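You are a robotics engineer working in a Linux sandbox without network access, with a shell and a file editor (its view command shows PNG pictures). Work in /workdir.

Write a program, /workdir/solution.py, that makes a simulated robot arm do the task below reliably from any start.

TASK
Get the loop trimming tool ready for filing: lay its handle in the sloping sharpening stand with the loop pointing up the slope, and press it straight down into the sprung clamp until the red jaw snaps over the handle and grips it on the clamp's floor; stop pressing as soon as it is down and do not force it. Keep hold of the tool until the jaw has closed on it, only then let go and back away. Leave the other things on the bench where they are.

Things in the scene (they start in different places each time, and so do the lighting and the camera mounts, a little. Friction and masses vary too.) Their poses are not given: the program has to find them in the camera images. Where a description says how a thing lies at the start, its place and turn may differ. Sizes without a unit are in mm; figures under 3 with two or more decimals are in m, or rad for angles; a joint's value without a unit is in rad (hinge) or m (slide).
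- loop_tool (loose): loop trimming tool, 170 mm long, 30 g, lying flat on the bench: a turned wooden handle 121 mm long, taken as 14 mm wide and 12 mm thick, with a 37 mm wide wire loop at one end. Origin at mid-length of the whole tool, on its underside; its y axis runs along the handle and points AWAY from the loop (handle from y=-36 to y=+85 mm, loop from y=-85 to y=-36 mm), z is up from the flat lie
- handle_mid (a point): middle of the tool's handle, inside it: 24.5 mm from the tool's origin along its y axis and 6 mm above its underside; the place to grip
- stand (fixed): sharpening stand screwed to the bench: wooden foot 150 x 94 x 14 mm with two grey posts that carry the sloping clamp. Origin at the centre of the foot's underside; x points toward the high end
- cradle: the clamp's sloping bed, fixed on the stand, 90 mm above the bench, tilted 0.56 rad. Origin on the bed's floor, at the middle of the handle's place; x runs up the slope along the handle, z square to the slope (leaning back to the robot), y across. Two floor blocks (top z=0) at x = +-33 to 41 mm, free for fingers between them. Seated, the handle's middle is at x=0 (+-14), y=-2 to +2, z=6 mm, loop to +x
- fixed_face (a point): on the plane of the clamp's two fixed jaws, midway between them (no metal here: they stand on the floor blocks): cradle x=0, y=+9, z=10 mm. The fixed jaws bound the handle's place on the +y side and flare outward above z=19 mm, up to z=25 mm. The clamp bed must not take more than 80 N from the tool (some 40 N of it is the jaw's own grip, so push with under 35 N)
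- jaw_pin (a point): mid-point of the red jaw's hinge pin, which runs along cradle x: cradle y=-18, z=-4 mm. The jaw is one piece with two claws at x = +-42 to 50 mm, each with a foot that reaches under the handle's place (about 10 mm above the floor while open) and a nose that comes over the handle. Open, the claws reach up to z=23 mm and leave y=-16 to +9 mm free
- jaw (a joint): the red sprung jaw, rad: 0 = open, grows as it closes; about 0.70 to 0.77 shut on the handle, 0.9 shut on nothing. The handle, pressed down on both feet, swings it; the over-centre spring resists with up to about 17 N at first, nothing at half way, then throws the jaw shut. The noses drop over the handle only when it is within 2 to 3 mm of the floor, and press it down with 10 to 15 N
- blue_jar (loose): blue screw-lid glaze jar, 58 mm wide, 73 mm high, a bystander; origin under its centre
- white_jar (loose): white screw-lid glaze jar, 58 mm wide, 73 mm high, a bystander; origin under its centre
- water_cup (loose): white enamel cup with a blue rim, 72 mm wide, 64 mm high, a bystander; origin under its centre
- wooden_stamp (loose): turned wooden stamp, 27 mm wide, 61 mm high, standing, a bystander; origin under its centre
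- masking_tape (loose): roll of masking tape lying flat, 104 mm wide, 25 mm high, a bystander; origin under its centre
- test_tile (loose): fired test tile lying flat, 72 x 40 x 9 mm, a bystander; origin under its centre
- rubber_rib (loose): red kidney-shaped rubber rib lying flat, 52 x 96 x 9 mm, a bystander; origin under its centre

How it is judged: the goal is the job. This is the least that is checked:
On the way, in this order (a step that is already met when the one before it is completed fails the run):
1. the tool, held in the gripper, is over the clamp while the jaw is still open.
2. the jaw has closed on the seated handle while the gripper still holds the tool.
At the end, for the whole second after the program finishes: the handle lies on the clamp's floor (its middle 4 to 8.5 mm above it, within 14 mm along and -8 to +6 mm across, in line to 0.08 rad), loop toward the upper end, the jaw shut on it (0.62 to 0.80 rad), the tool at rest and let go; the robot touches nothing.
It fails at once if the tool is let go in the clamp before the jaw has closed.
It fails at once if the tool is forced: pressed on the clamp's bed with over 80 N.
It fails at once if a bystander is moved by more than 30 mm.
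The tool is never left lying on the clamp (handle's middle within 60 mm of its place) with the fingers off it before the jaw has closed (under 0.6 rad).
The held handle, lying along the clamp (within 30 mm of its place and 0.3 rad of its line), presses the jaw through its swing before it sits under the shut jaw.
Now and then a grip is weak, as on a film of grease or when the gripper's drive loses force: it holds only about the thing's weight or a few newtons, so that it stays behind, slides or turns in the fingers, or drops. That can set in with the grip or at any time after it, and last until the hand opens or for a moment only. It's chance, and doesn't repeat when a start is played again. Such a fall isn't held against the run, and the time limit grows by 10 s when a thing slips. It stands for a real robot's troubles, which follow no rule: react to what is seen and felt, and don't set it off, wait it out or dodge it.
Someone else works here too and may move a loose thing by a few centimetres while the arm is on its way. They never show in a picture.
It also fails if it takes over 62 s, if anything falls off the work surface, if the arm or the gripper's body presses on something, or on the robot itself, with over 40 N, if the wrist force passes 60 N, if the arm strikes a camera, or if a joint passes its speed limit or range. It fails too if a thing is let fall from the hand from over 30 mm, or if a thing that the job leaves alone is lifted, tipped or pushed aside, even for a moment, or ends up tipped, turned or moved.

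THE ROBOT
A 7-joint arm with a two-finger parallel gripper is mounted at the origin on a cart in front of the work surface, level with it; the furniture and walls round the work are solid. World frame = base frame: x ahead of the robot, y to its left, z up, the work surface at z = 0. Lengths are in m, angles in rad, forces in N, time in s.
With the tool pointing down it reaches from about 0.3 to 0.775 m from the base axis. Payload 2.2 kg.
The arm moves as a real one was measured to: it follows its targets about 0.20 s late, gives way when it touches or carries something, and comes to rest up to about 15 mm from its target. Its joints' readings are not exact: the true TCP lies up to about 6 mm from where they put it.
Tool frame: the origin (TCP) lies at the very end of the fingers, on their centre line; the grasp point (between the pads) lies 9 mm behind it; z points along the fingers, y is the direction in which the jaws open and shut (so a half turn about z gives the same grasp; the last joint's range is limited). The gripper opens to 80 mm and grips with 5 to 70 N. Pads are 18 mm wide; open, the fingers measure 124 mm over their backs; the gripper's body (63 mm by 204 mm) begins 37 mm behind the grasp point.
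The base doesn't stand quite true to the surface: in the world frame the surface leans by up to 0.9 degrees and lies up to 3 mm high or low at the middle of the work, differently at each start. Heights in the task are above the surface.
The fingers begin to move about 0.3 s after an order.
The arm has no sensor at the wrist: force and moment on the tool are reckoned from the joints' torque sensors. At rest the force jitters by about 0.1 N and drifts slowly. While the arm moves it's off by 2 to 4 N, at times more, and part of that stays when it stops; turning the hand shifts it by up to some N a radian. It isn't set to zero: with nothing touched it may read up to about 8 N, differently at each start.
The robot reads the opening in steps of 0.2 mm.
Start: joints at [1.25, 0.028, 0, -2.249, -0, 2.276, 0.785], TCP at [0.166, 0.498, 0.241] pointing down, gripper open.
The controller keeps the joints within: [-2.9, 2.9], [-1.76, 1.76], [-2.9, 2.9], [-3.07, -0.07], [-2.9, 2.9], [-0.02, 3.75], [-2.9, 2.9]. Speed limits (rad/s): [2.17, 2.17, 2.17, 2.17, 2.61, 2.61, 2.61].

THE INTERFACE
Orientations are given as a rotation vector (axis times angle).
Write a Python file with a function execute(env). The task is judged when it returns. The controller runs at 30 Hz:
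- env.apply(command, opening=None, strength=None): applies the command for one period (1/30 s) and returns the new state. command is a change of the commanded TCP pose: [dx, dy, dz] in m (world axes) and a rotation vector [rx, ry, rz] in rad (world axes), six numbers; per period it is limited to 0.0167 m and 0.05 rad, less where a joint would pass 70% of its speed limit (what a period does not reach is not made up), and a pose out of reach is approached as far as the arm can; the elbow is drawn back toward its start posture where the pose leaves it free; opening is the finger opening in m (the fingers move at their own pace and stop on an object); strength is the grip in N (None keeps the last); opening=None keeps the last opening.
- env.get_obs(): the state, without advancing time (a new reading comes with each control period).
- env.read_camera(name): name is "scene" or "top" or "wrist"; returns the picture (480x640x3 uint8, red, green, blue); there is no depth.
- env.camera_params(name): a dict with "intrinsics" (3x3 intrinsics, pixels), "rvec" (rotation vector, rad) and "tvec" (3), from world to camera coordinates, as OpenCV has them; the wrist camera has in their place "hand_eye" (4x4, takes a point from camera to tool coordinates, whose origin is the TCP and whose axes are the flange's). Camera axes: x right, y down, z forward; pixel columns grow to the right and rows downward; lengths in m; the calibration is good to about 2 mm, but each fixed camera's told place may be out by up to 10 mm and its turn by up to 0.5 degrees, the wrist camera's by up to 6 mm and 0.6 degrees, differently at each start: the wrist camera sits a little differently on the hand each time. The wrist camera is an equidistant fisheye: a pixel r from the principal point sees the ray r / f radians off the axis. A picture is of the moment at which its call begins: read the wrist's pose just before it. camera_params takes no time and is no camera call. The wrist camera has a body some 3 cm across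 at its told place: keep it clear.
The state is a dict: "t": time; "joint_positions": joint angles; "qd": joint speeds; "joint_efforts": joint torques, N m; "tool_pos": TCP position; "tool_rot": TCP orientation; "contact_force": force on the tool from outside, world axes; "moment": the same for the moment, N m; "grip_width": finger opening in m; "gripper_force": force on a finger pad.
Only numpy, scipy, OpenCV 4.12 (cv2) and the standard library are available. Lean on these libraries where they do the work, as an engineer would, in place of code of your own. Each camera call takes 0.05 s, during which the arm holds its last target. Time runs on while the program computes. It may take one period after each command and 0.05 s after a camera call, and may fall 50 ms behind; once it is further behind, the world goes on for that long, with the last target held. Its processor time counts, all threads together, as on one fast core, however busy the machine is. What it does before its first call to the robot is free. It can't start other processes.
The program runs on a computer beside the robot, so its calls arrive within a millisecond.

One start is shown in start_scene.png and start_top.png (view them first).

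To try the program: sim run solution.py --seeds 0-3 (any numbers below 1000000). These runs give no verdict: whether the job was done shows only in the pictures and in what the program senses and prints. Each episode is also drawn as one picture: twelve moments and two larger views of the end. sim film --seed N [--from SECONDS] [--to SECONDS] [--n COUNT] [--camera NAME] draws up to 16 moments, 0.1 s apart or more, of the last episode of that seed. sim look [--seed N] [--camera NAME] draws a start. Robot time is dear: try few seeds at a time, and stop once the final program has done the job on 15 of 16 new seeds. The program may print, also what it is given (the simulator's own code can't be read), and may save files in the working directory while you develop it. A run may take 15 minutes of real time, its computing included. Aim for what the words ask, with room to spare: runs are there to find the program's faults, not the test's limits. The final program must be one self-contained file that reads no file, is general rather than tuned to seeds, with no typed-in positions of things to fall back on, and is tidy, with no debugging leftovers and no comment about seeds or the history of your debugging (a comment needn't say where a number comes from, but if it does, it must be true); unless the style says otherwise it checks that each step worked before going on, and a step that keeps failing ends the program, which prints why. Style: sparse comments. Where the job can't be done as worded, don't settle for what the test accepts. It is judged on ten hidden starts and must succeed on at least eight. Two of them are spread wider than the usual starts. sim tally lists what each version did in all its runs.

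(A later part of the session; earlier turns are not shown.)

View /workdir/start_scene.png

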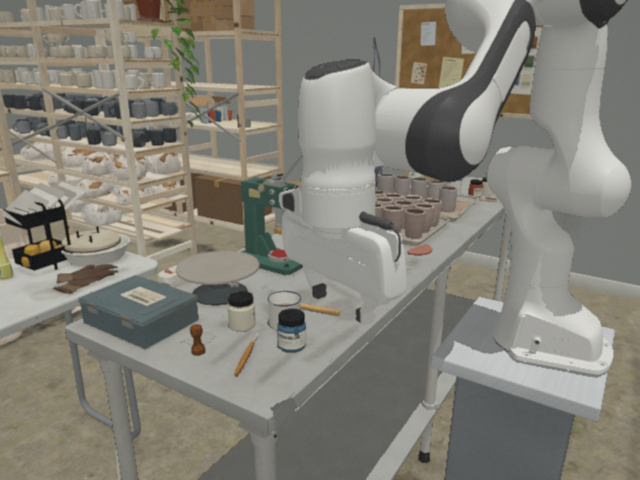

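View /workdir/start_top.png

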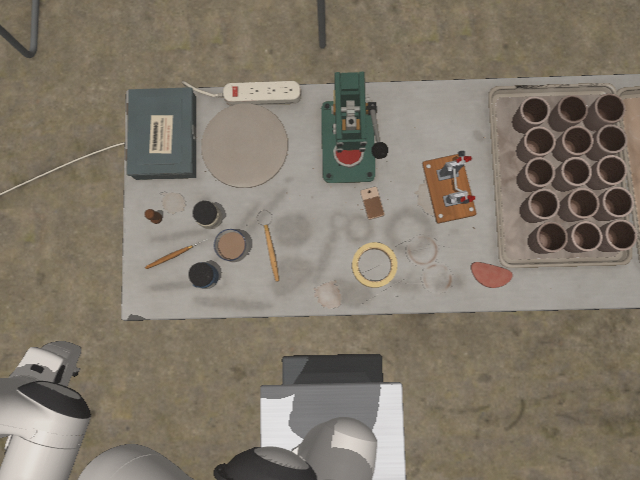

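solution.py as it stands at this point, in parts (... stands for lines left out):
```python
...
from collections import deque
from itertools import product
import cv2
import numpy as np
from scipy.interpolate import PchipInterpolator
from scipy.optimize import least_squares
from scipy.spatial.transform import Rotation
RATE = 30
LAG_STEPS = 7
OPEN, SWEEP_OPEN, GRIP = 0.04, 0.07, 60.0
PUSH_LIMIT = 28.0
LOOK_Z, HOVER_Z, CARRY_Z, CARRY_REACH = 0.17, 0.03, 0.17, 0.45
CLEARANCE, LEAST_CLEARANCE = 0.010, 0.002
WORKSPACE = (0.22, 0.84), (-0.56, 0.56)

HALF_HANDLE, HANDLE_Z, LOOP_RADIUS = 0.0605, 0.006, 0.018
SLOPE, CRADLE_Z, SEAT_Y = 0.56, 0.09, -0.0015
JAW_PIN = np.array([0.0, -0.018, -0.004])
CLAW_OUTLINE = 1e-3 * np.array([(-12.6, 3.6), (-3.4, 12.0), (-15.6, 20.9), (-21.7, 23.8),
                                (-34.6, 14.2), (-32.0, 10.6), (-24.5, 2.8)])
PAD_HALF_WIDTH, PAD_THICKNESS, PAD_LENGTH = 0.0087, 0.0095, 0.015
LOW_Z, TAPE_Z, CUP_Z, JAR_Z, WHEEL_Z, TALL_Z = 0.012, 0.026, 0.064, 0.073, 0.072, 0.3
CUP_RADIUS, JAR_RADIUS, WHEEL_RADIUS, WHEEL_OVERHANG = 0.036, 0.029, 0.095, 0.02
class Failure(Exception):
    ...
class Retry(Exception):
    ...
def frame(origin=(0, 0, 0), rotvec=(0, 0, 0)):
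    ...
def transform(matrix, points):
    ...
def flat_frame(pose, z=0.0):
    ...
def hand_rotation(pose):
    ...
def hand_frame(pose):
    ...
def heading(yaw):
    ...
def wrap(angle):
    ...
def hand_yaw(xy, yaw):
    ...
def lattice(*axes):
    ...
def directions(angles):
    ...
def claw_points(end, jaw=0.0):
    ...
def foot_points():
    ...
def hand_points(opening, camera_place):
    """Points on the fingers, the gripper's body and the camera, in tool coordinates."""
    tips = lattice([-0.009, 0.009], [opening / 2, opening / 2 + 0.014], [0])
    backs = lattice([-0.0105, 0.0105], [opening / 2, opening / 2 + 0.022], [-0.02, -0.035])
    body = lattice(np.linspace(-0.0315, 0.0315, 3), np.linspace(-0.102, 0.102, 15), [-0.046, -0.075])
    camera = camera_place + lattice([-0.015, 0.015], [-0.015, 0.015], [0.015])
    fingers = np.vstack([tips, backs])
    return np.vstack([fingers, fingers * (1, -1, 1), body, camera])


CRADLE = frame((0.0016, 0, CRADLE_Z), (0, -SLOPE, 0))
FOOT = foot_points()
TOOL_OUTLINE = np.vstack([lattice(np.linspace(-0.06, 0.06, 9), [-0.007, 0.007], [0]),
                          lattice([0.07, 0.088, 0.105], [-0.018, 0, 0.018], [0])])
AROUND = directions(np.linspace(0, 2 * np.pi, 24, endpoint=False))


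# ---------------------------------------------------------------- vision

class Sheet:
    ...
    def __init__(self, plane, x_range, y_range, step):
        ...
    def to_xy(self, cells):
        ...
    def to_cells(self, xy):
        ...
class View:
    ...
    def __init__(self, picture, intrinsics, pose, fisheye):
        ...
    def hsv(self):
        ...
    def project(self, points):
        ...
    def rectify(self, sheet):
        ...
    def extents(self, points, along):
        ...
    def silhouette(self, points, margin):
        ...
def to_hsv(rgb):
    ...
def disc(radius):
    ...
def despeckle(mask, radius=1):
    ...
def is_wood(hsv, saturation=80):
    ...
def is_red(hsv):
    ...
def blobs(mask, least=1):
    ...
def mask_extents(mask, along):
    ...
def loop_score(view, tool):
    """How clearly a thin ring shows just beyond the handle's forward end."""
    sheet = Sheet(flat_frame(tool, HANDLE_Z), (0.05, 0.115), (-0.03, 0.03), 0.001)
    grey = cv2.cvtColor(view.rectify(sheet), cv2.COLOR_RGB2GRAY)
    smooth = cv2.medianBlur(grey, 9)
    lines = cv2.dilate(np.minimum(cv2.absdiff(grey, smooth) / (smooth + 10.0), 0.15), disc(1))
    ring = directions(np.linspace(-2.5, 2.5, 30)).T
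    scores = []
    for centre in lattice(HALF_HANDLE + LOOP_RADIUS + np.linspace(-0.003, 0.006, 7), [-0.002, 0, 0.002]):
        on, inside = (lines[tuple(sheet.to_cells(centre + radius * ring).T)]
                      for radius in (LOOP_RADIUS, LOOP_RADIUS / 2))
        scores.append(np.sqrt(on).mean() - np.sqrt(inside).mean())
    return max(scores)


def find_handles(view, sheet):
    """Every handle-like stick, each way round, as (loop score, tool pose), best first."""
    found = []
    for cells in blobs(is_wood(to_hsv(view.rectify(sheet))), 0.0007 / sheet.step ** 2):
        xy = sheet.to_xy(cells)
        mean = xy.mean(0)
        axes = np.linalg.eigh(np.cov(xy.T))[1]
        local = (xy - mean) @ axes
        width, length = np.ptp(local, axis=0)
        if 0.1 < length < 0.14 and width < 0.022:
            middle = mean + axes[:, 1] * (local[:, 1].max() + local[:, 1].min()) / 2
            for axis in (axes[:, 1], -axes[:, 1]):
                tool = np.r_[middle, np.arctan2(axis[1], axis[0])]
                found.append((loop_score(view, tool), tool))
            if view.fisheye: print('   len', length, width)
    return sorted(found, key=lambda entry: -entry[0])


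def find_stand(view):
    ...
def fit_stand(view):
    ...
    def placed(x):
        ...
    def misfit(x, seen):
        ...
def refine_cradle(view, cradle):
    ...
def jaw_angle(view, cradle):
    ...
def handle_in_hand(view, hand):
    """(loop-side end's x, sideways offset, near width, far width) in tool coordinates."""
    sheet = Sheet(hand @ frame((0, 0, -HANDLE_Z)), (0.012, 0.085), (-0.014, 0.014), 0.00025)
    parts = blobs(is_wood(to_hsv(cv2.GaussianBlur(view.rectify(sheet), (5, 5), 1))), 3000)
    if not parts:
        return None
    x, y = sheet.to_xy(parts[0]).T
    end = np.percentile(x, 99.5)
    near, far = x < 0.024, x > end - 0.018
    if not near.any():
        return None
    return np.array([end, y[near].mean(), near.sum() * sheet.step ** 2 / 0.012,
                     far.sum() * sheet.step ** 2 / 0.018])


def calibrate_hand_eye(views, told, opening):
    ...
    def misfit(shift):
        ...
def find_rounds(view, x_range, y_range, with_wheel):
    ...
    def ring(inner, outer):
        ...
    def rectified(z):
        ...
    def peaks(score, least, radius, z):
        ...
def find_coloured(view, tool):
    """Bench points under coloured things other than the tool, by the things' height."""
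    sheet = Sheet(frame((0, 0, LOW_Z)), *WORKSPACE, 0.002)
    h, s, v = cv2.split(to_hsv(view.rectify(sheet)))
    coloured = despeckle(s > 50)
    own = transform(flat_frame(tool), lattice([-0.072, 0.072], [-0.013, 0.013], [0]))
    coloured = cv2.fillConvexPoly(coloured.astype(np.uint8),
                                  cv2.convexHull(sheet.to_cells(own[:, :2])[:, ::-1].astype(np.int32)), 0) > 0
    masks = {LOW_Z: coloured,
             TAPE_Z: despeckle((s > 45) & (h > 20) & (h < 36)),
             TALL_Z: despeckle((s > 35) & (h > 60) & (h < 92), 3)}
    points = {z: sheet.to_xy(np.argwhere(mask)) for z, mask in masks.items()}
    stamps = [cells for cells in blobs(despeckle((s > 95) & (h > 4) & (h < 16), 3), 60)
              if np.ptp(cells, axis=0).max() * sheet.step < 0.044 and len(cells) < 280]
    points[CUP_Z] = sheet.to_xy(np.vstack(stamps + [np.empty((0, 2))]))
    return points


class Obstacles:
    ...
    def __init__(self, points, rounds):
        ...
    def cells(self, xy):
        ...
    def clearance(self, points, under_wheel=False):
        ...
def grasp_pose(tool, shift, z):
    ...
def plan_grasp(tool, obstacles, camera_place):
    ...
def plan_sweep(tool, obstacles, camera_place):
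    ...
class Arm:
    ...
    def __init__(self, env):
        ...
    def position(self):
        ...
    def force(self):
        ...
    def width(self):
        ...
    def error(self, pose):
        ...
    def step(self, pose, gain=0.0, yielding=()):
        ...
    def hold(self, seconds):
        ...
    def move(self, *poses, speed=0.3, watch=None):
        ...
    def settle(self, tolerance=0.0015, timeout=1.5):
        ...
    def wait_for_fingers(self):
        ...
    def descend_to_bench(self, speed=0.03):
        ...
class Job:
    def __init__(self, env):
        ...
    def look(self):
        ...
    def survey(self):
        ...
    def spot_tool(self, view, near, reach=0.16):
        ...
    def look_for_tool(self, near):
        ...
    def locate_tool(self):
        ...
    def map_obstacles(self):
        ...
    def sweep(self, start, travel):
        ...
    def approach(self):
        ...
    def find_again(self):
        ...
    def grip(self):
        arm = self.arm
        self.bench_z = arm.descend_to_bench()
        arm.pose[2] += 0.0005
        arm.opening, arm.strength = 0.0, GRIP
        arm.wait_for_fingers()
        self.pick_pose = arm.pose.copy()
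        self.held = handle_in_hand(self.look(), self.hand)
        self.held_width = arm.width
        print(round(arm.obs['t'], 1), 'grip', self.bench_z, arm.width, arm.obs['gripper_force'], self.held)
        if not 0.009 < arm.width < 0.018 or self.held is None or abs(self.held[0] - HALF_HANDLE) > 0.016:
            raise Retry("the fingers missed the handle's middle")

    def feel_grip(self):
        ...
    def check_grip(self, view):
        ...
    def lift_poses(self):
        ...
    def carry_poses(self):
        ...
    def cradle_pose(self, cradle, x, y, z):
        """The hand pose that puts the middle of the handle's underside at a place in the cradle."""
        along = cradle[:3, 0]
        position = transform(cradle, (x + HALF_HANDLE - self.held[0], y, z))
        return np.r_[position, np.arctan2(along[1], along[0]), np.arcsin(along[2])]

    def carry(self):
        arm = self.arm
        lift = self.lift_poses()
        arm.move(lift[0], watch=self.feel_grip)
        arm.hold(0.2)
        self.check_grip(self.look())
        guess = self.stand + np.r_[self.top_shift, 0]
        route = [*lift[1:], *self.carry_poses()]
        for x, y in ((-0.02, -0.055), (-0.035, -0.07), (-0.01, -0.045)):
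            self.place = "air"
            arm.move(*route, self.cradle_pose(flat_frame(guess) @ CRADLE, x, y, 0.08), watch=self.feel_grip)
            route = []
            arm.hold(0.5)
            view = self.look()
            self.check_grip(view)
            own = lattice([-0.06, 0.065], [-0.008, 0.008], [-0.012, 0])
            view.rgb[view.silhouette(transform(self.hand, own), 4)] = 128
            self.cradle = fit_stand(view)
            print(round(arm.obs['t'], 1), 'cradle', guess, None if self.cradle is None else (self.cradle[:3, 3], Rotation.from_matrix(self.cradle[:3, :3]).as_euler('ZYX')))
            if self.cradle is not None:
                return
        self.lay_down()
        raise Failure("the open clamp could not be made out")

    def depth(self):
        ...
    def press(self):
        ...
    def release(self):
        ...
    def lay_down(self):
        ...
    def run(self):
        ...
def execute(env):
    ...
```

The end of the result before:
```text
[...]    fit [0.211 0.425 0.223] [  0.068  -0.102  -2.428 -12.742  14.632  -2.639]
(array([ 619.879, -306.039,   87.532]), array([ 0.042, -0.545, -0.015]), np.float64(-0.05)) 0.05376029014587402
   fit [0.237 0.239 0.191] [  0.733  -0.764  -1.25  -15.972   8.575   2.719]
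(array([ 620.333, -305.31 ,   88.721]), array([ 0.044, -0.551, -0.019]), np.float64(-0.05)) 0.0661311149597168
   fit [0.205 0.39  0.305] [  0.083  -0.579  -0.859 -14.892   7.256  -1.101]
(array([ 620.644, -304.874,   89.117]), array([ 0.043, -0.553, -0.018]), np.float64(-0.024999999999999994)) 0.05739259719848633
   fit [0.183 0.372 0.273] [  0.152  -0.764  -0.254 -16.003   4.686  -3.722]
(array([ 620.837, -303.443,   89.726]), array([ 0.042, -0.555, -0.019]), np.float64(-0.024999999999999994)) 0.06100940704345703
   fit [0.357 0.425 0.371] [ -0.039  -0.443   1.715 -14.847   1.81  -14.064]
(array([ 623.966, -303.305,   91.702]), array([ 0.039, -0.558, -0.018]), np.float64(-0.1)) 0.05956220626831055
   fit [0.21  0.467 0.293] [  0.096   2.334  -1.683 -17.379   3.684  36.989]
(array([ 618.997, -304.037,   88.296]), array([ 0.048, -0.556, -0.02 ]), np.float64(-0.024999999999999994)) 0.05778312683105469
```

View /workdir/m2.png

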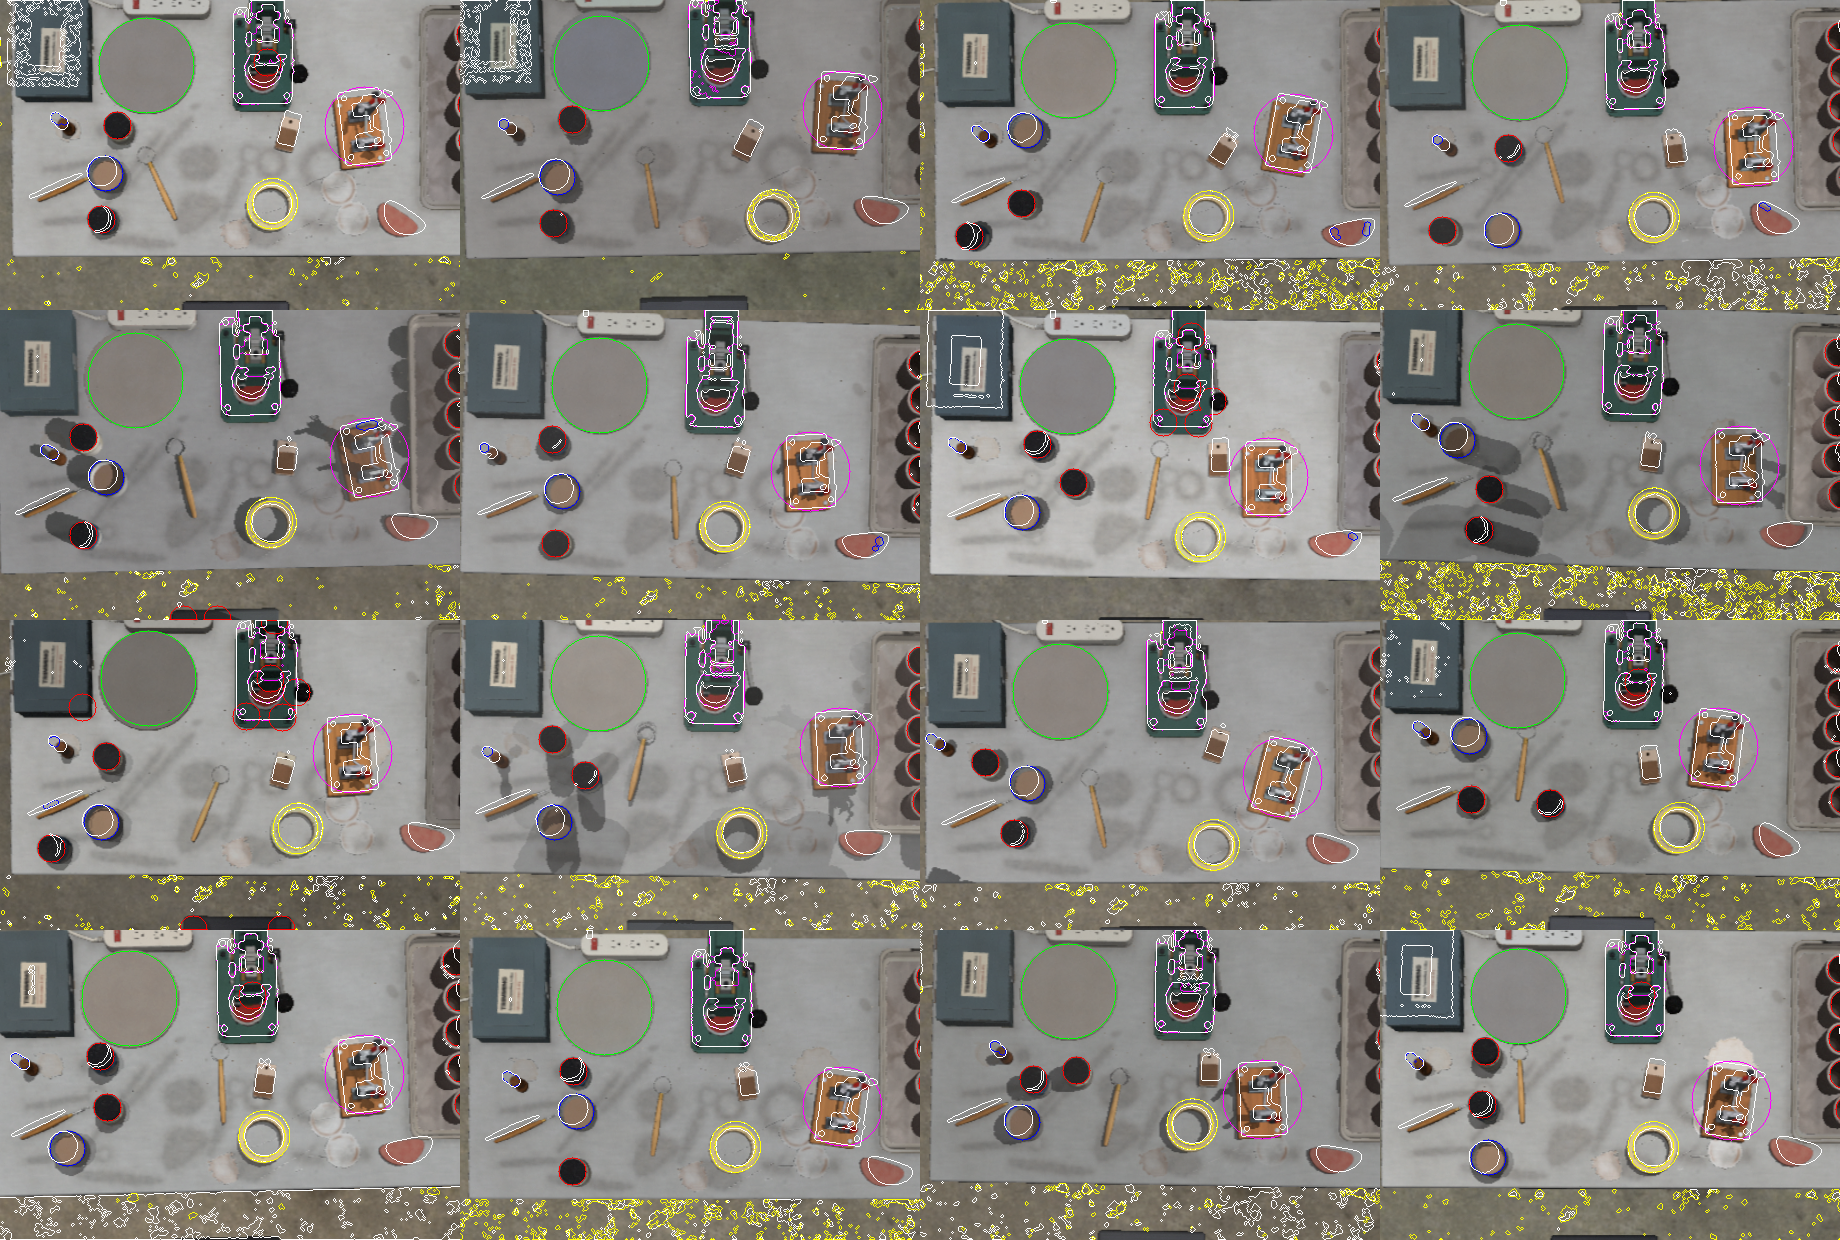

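```bash
cd /workdir; cat > dev/edlib.py <<'E'
s=open('solution.py').read()
def rep(a,b):
    global s
    assert s.count(a)==1,(s.count(a),a); s=s.replace(a,b)
def block(a,b,new):
    global s
    i=s.index(a);j=s.index(b,i);s=s[:i]+new+s[j:]
def save(): open('solution.py','w').write(s)
E
cat > dev/ed2.py <<'E'
from edlib import *
rep("HALF_HANDLE, HANDLE_Z, LOOP_RADIUS = 0.0605, 0.006, 0.018","BUTT, FERRULE_END, HANDLE_Z, LOOP_RADIUS = 0.0605, 0.0725, 0.006, 0.018")
rep("lattice(HALF_HANDLE + LOOP_RADIUS + np.linspace(-0.003, 0.006, 7)","lattice(FERRULE_END + LOOP_RADIUS + np.linspace(-0.006, 0.006, 9)")
rep("(0.05, 0.115), (-0.03, 0.03)","(0.06, 0.125), (-0.03, 0.03)")
rep("0.1 < length < 0.14 ","0.11 < length < 0.15 ")
rep("np.r_[middle, np.arctan2","np.r_[middle - axis * (FERRULE_END - BUTT) / 2, np.arctan2")
rep("abs(self.held[0] - HALF_HANDLE)","abs(self.held[0] - FERRULE_END)")
rep("x + HALF_HANDLE - self","x + FERRULE_END - self")
rep("(0.012, 0.085), (-0.014","(0.012, 0.095), (-0.014")
rep("lattice([-0.072, 0.072]","lattice([-0.07, 0.082]")
rep("lattice([-0.06, 0.065]","lattice([-0.06, 0.085]")
rep("lattice([0.07, 0.088, 0.105]","lattice([0.078, 0.091, 0.106]")
save()
E
PYTHONPATH=dev python3 dev/ed2.py
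cat > dev/wrap.py <<'E'

import pickle as _pk, os as _os
_execute=execute
class _Env:
    def __init__(s,e): s.e=e;s.shots=[];s.log=[];s.closes=0;s.last=1
    def __getattr__(s,n): return getattr(s.e,n)
    def read_camera(s,n):
        o=s.e.get_obs();I=s.e.read_camera(n);s.shots.append((n,o,I));return I
    def apply(s,c,opening=None,strength=None):
        #HOOK
        o=s.e.apply(c,opening=opening,strength=strength);s.log.append(o);return o
def execute(env):
    np.set_printoptions(precision=4,suppress=True,linewidth=170,legacy='1.25')
    e=_Env(env)
    try:_execute(e)
    finally:
        p={n:env.camera_params(n) for n in('top','wrist')};name='%d'%(p['top']['tvec'][0]*1e7%100000)
        print('log',name,p['wrist']['hand_eye'][:3,3])
        _pk.dump(dict(shots=e.shots,log=e.log,p=p),open(f'/workdir/d/r{name}.pkl','wb'))
E
cat > dev/go.sh <<'E'
cd /workdir; cat solution.py dev/wrap.py > dev/run.py; sim run dev/run.py --seeds $1
E
bash dev/go.sh 0
```

```text
seed 0: ran (57.25 s, 0.1 s of it while the program computed)
  peaks (forces smoothed over 0.04 s; joint_speed as a share of its limit): {'wrist_N': 13.51, 'joint_speed': 0.71}
  printed:
       handeye [ 3.6768 -2.7922  3.3152]
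       len 0.1382912172561685 0.014034742003764242
       spot [(0.17, array([0.4709, 0.086 , 0.0598])), (0.01, array([ 0.4829,  0.0867, -3.0818]))]
       obst [[0.385, 0.304, 0.029, 0.073], [0.447, 0.254, 0.029, 0.073], [0.559, 0.276, 0.036, 0.064]] [[0.0049, -0.024], [-0.0051, -0.006], [-0.0071, 0.01], [0.0009, 0.0016]]
    2.5 plan [0.4709 0.086  0.0598] 0.041544195264577866 0.0 False
       len 0.14254241580074395 0.014646886895176616
       spot [(0.28, array([0.4651, 0.0852, 0.0644])), (0.01, array([ 0.477 ,  0.0859, -3.0772]))]
       len 0.1444112297779806 0.014967814075412606
       spot [(0.25, array([0.4641, 0.0854, 0.0655])), (0.05, array([ 0.4761,  0.0862, -3.0761]))]
    7.0 grip 0.005102538749515686 0.013888000000000001 59.98991131782532 [ 0.0795 -0.0007  0.0133  0.0101]
       held [ 0.      0.0212 -0.0312 -0.0035] 59.98857915401459
       held [12.5    -0.0281  0.0052  2.7778] 59.98861312866211
    the tool has slipped in the fingers: gripping it afresh
       len 0.13454101327672324 0.014034853980409743
       spot [(0.29, array([0.4771, 0.0856, 0.0605])), (0.04, array([ 0.4891,  0.0863, -3.0811]))]
       obst [[0.385, 0.304, 0.029, 0.073], [0.447, 0.256, 0.029, 0.073], [0.559, 0.276, 0.036, 0.064]] [[0.0051, -0.0244], [-0.0049, -0.0044], [-0.0069, 0.0096], [0.0009, 0.0016]]
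    18.0 plan [0.4771 0.0856 0.0605] 0.0367084483525502 0.0 False
       len 0.1365492953142184 0.01379443477680427
       spot [(0.26, array([0.4741, 0.086 , 0.0631])), (0.02, array([ 0.4861,  0.0868, -3.0784]))]
       len 0.1366944365877778 0.014107034554540031
       spot [(0.25, array([0.4732, 0.0862, 0.0662])), (0.05, array([ 0.4852,  0.0869, -3.0754]))]
    22.3 grip 0.005021328257491645 0.013888000000000001 59.99900221824646 [ 0.0734 -0.0008  0.0129  0.0101]
       held [ 0.0687 -0.0053  0.     -0.0313] 59.99863386154175
       held [2.8187 0.0052 0.0417 6.9062] 59.99891459941864
    the tool has slipped in the fingers: gripping it afresh
       len 0.13529699580293075 0.01369935409057189
       spot [(0.26, array([0.4766, 0.0856, 0.0603])), (0.04, array([ 0.4886,  0.0864, -3.0813]))]
       obst [[0.385, 0.304, 0.029, 0.073], [0.449, 0.254, 0.029, 0.073], [0.559, 0.276, 0.036, 0.064]] [[0.0046, -0.0244], [-0.0034, -0.0064], [-0.0074, 0.0096], [0.0009, 0.0016]]
    33.3 plan [0.4766 0.0856 0.0603] 0.0367084483525502 0.0 False
       len 0.13661336055870216 0.014098503457122375
       spot [(0.26, array([0.4737, 0.0864, 0.0633])), (0.02, array([ 0.4857,  0.0872, -3.0783]))]
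       len 0.13742477933573277 0.01425615065509011
       spot [(0.27, array([0.4732, 0.0866, 0.0648])), (0.04, array([ 0.4851,  0.0873, -3.0768]))]
    37.7 grip 0.00500669471160016 0.013888000000000001 44.95364785194397 [ 0.0725 -0.0006  0.0129  0.0102]
    the tool has left the fingers: gripping it afresh
       len 0.13523572747782325 0.013908841395912454
       spot [(0.28, array([0.4791, 0.0871, 0.0632])), (0.02, array([ 0.4911,  0.0879, -3.0784]))]
       obst [[0.381, 0.303, 0.029, 0.073], [0.449, 0.253, 0.029, 0.073], [0.559, 0.275, 0.036, 0.064]] [[0.0011, -0.0249], [-0.0029, -0.0069], [-0.0069, 0.0091], [0.0009, 0.0016]]
    40.4 plan [0.4791 0.0871 0.0632] 0.0355142038113957 0.0 False
       len 0.13662115765470012 0.014035372145308929
       spot [(0.26, array([0.4761, 0.0877, 0.0648])), (0.01, array([ 0.4881,  0.0885, -3.0768]))]
       len 0.13743241965787759 0.014136785476319816
       spot [(0.25, array([0.4756, 0.0878, 0.069 ])), (0.04, array([ 0.4875,  0.0886, -3.0726]))]
    45.0 grip 0.005276816091827365 0.013888000000000001 59.99313175678253 [ 0.0762 -0.0006  0.0131  0.0101]
       held [ 0.24    0.     -0.0208 -0.0069] 59.992793798446655
       held [14.75   -0.0286 -0.0052  1.6563] 59.99309241771698
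    the tool has slipped in the fingers: gripping it afresh
       len 0.13457580542849956 0.013830072098685961
       spot [(0.27, array([0.4812, 0.0876, 0.0686])), (0.02, array([ 0.4932,  0.0884, -3.073 ]))]
    Stopped: the tool could not be brought into the clamp.
    log 86308 [ 0.0815 -0.0141 -0.0921]
seed 0 drawn, picture: /workdir/pics/film_3_0.png
1 run
```

```bash
cd /workdir; cat > dev/show.py <<'E'
import sys,pickle,cv2,numpy as np
d=pickle.load(open(f'd/r{sys.argv[1]}.pkl','rb'));S=d['shots'];print([(i,round(s[1]['t'],1)) for i,s in enumerate(S)])
I=[]
for k in sys.argv[2:]:
    n,o,J=S[int(k)];J=(255*(J[...,::-1]/255.)**.8).astype('uint8').copy();cv2.putText(J,f"{k} t={o['t']:.1f}",(5,20),0,.6,(0,255,255),2);I.append(J)
while len(I)%3:I.append(I[0]*0)
cv2.imwrite('m.png',np.vstack([np.hstack(I[k:k+3]) for k in range(0,len(I),3)]))
E
python3 dev/show.py 86308 3 4 5 6 7 8
```

View /workdir/m.png

```text
[(0, 0.0), (1, 0.1), (2, 2.5), (3, 2.5), (4, 4.0), (5, 5.3), (6, 7.0), (7, 7.7), (8, 11.0), (9, 18.0), (10, 19.3), (11, 20.5), (12, 22.3), (13, 22.9), (14, 26.3), (15, 33.3), (16, 34.7), (17, 36.0), (18, 37.7), (19, 38.3), (20, 40.4), (21, 42.0), (22, 43.3), (23, 45.0), (24, 45.6), (25, 49.0), (26, 55.9)]
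```

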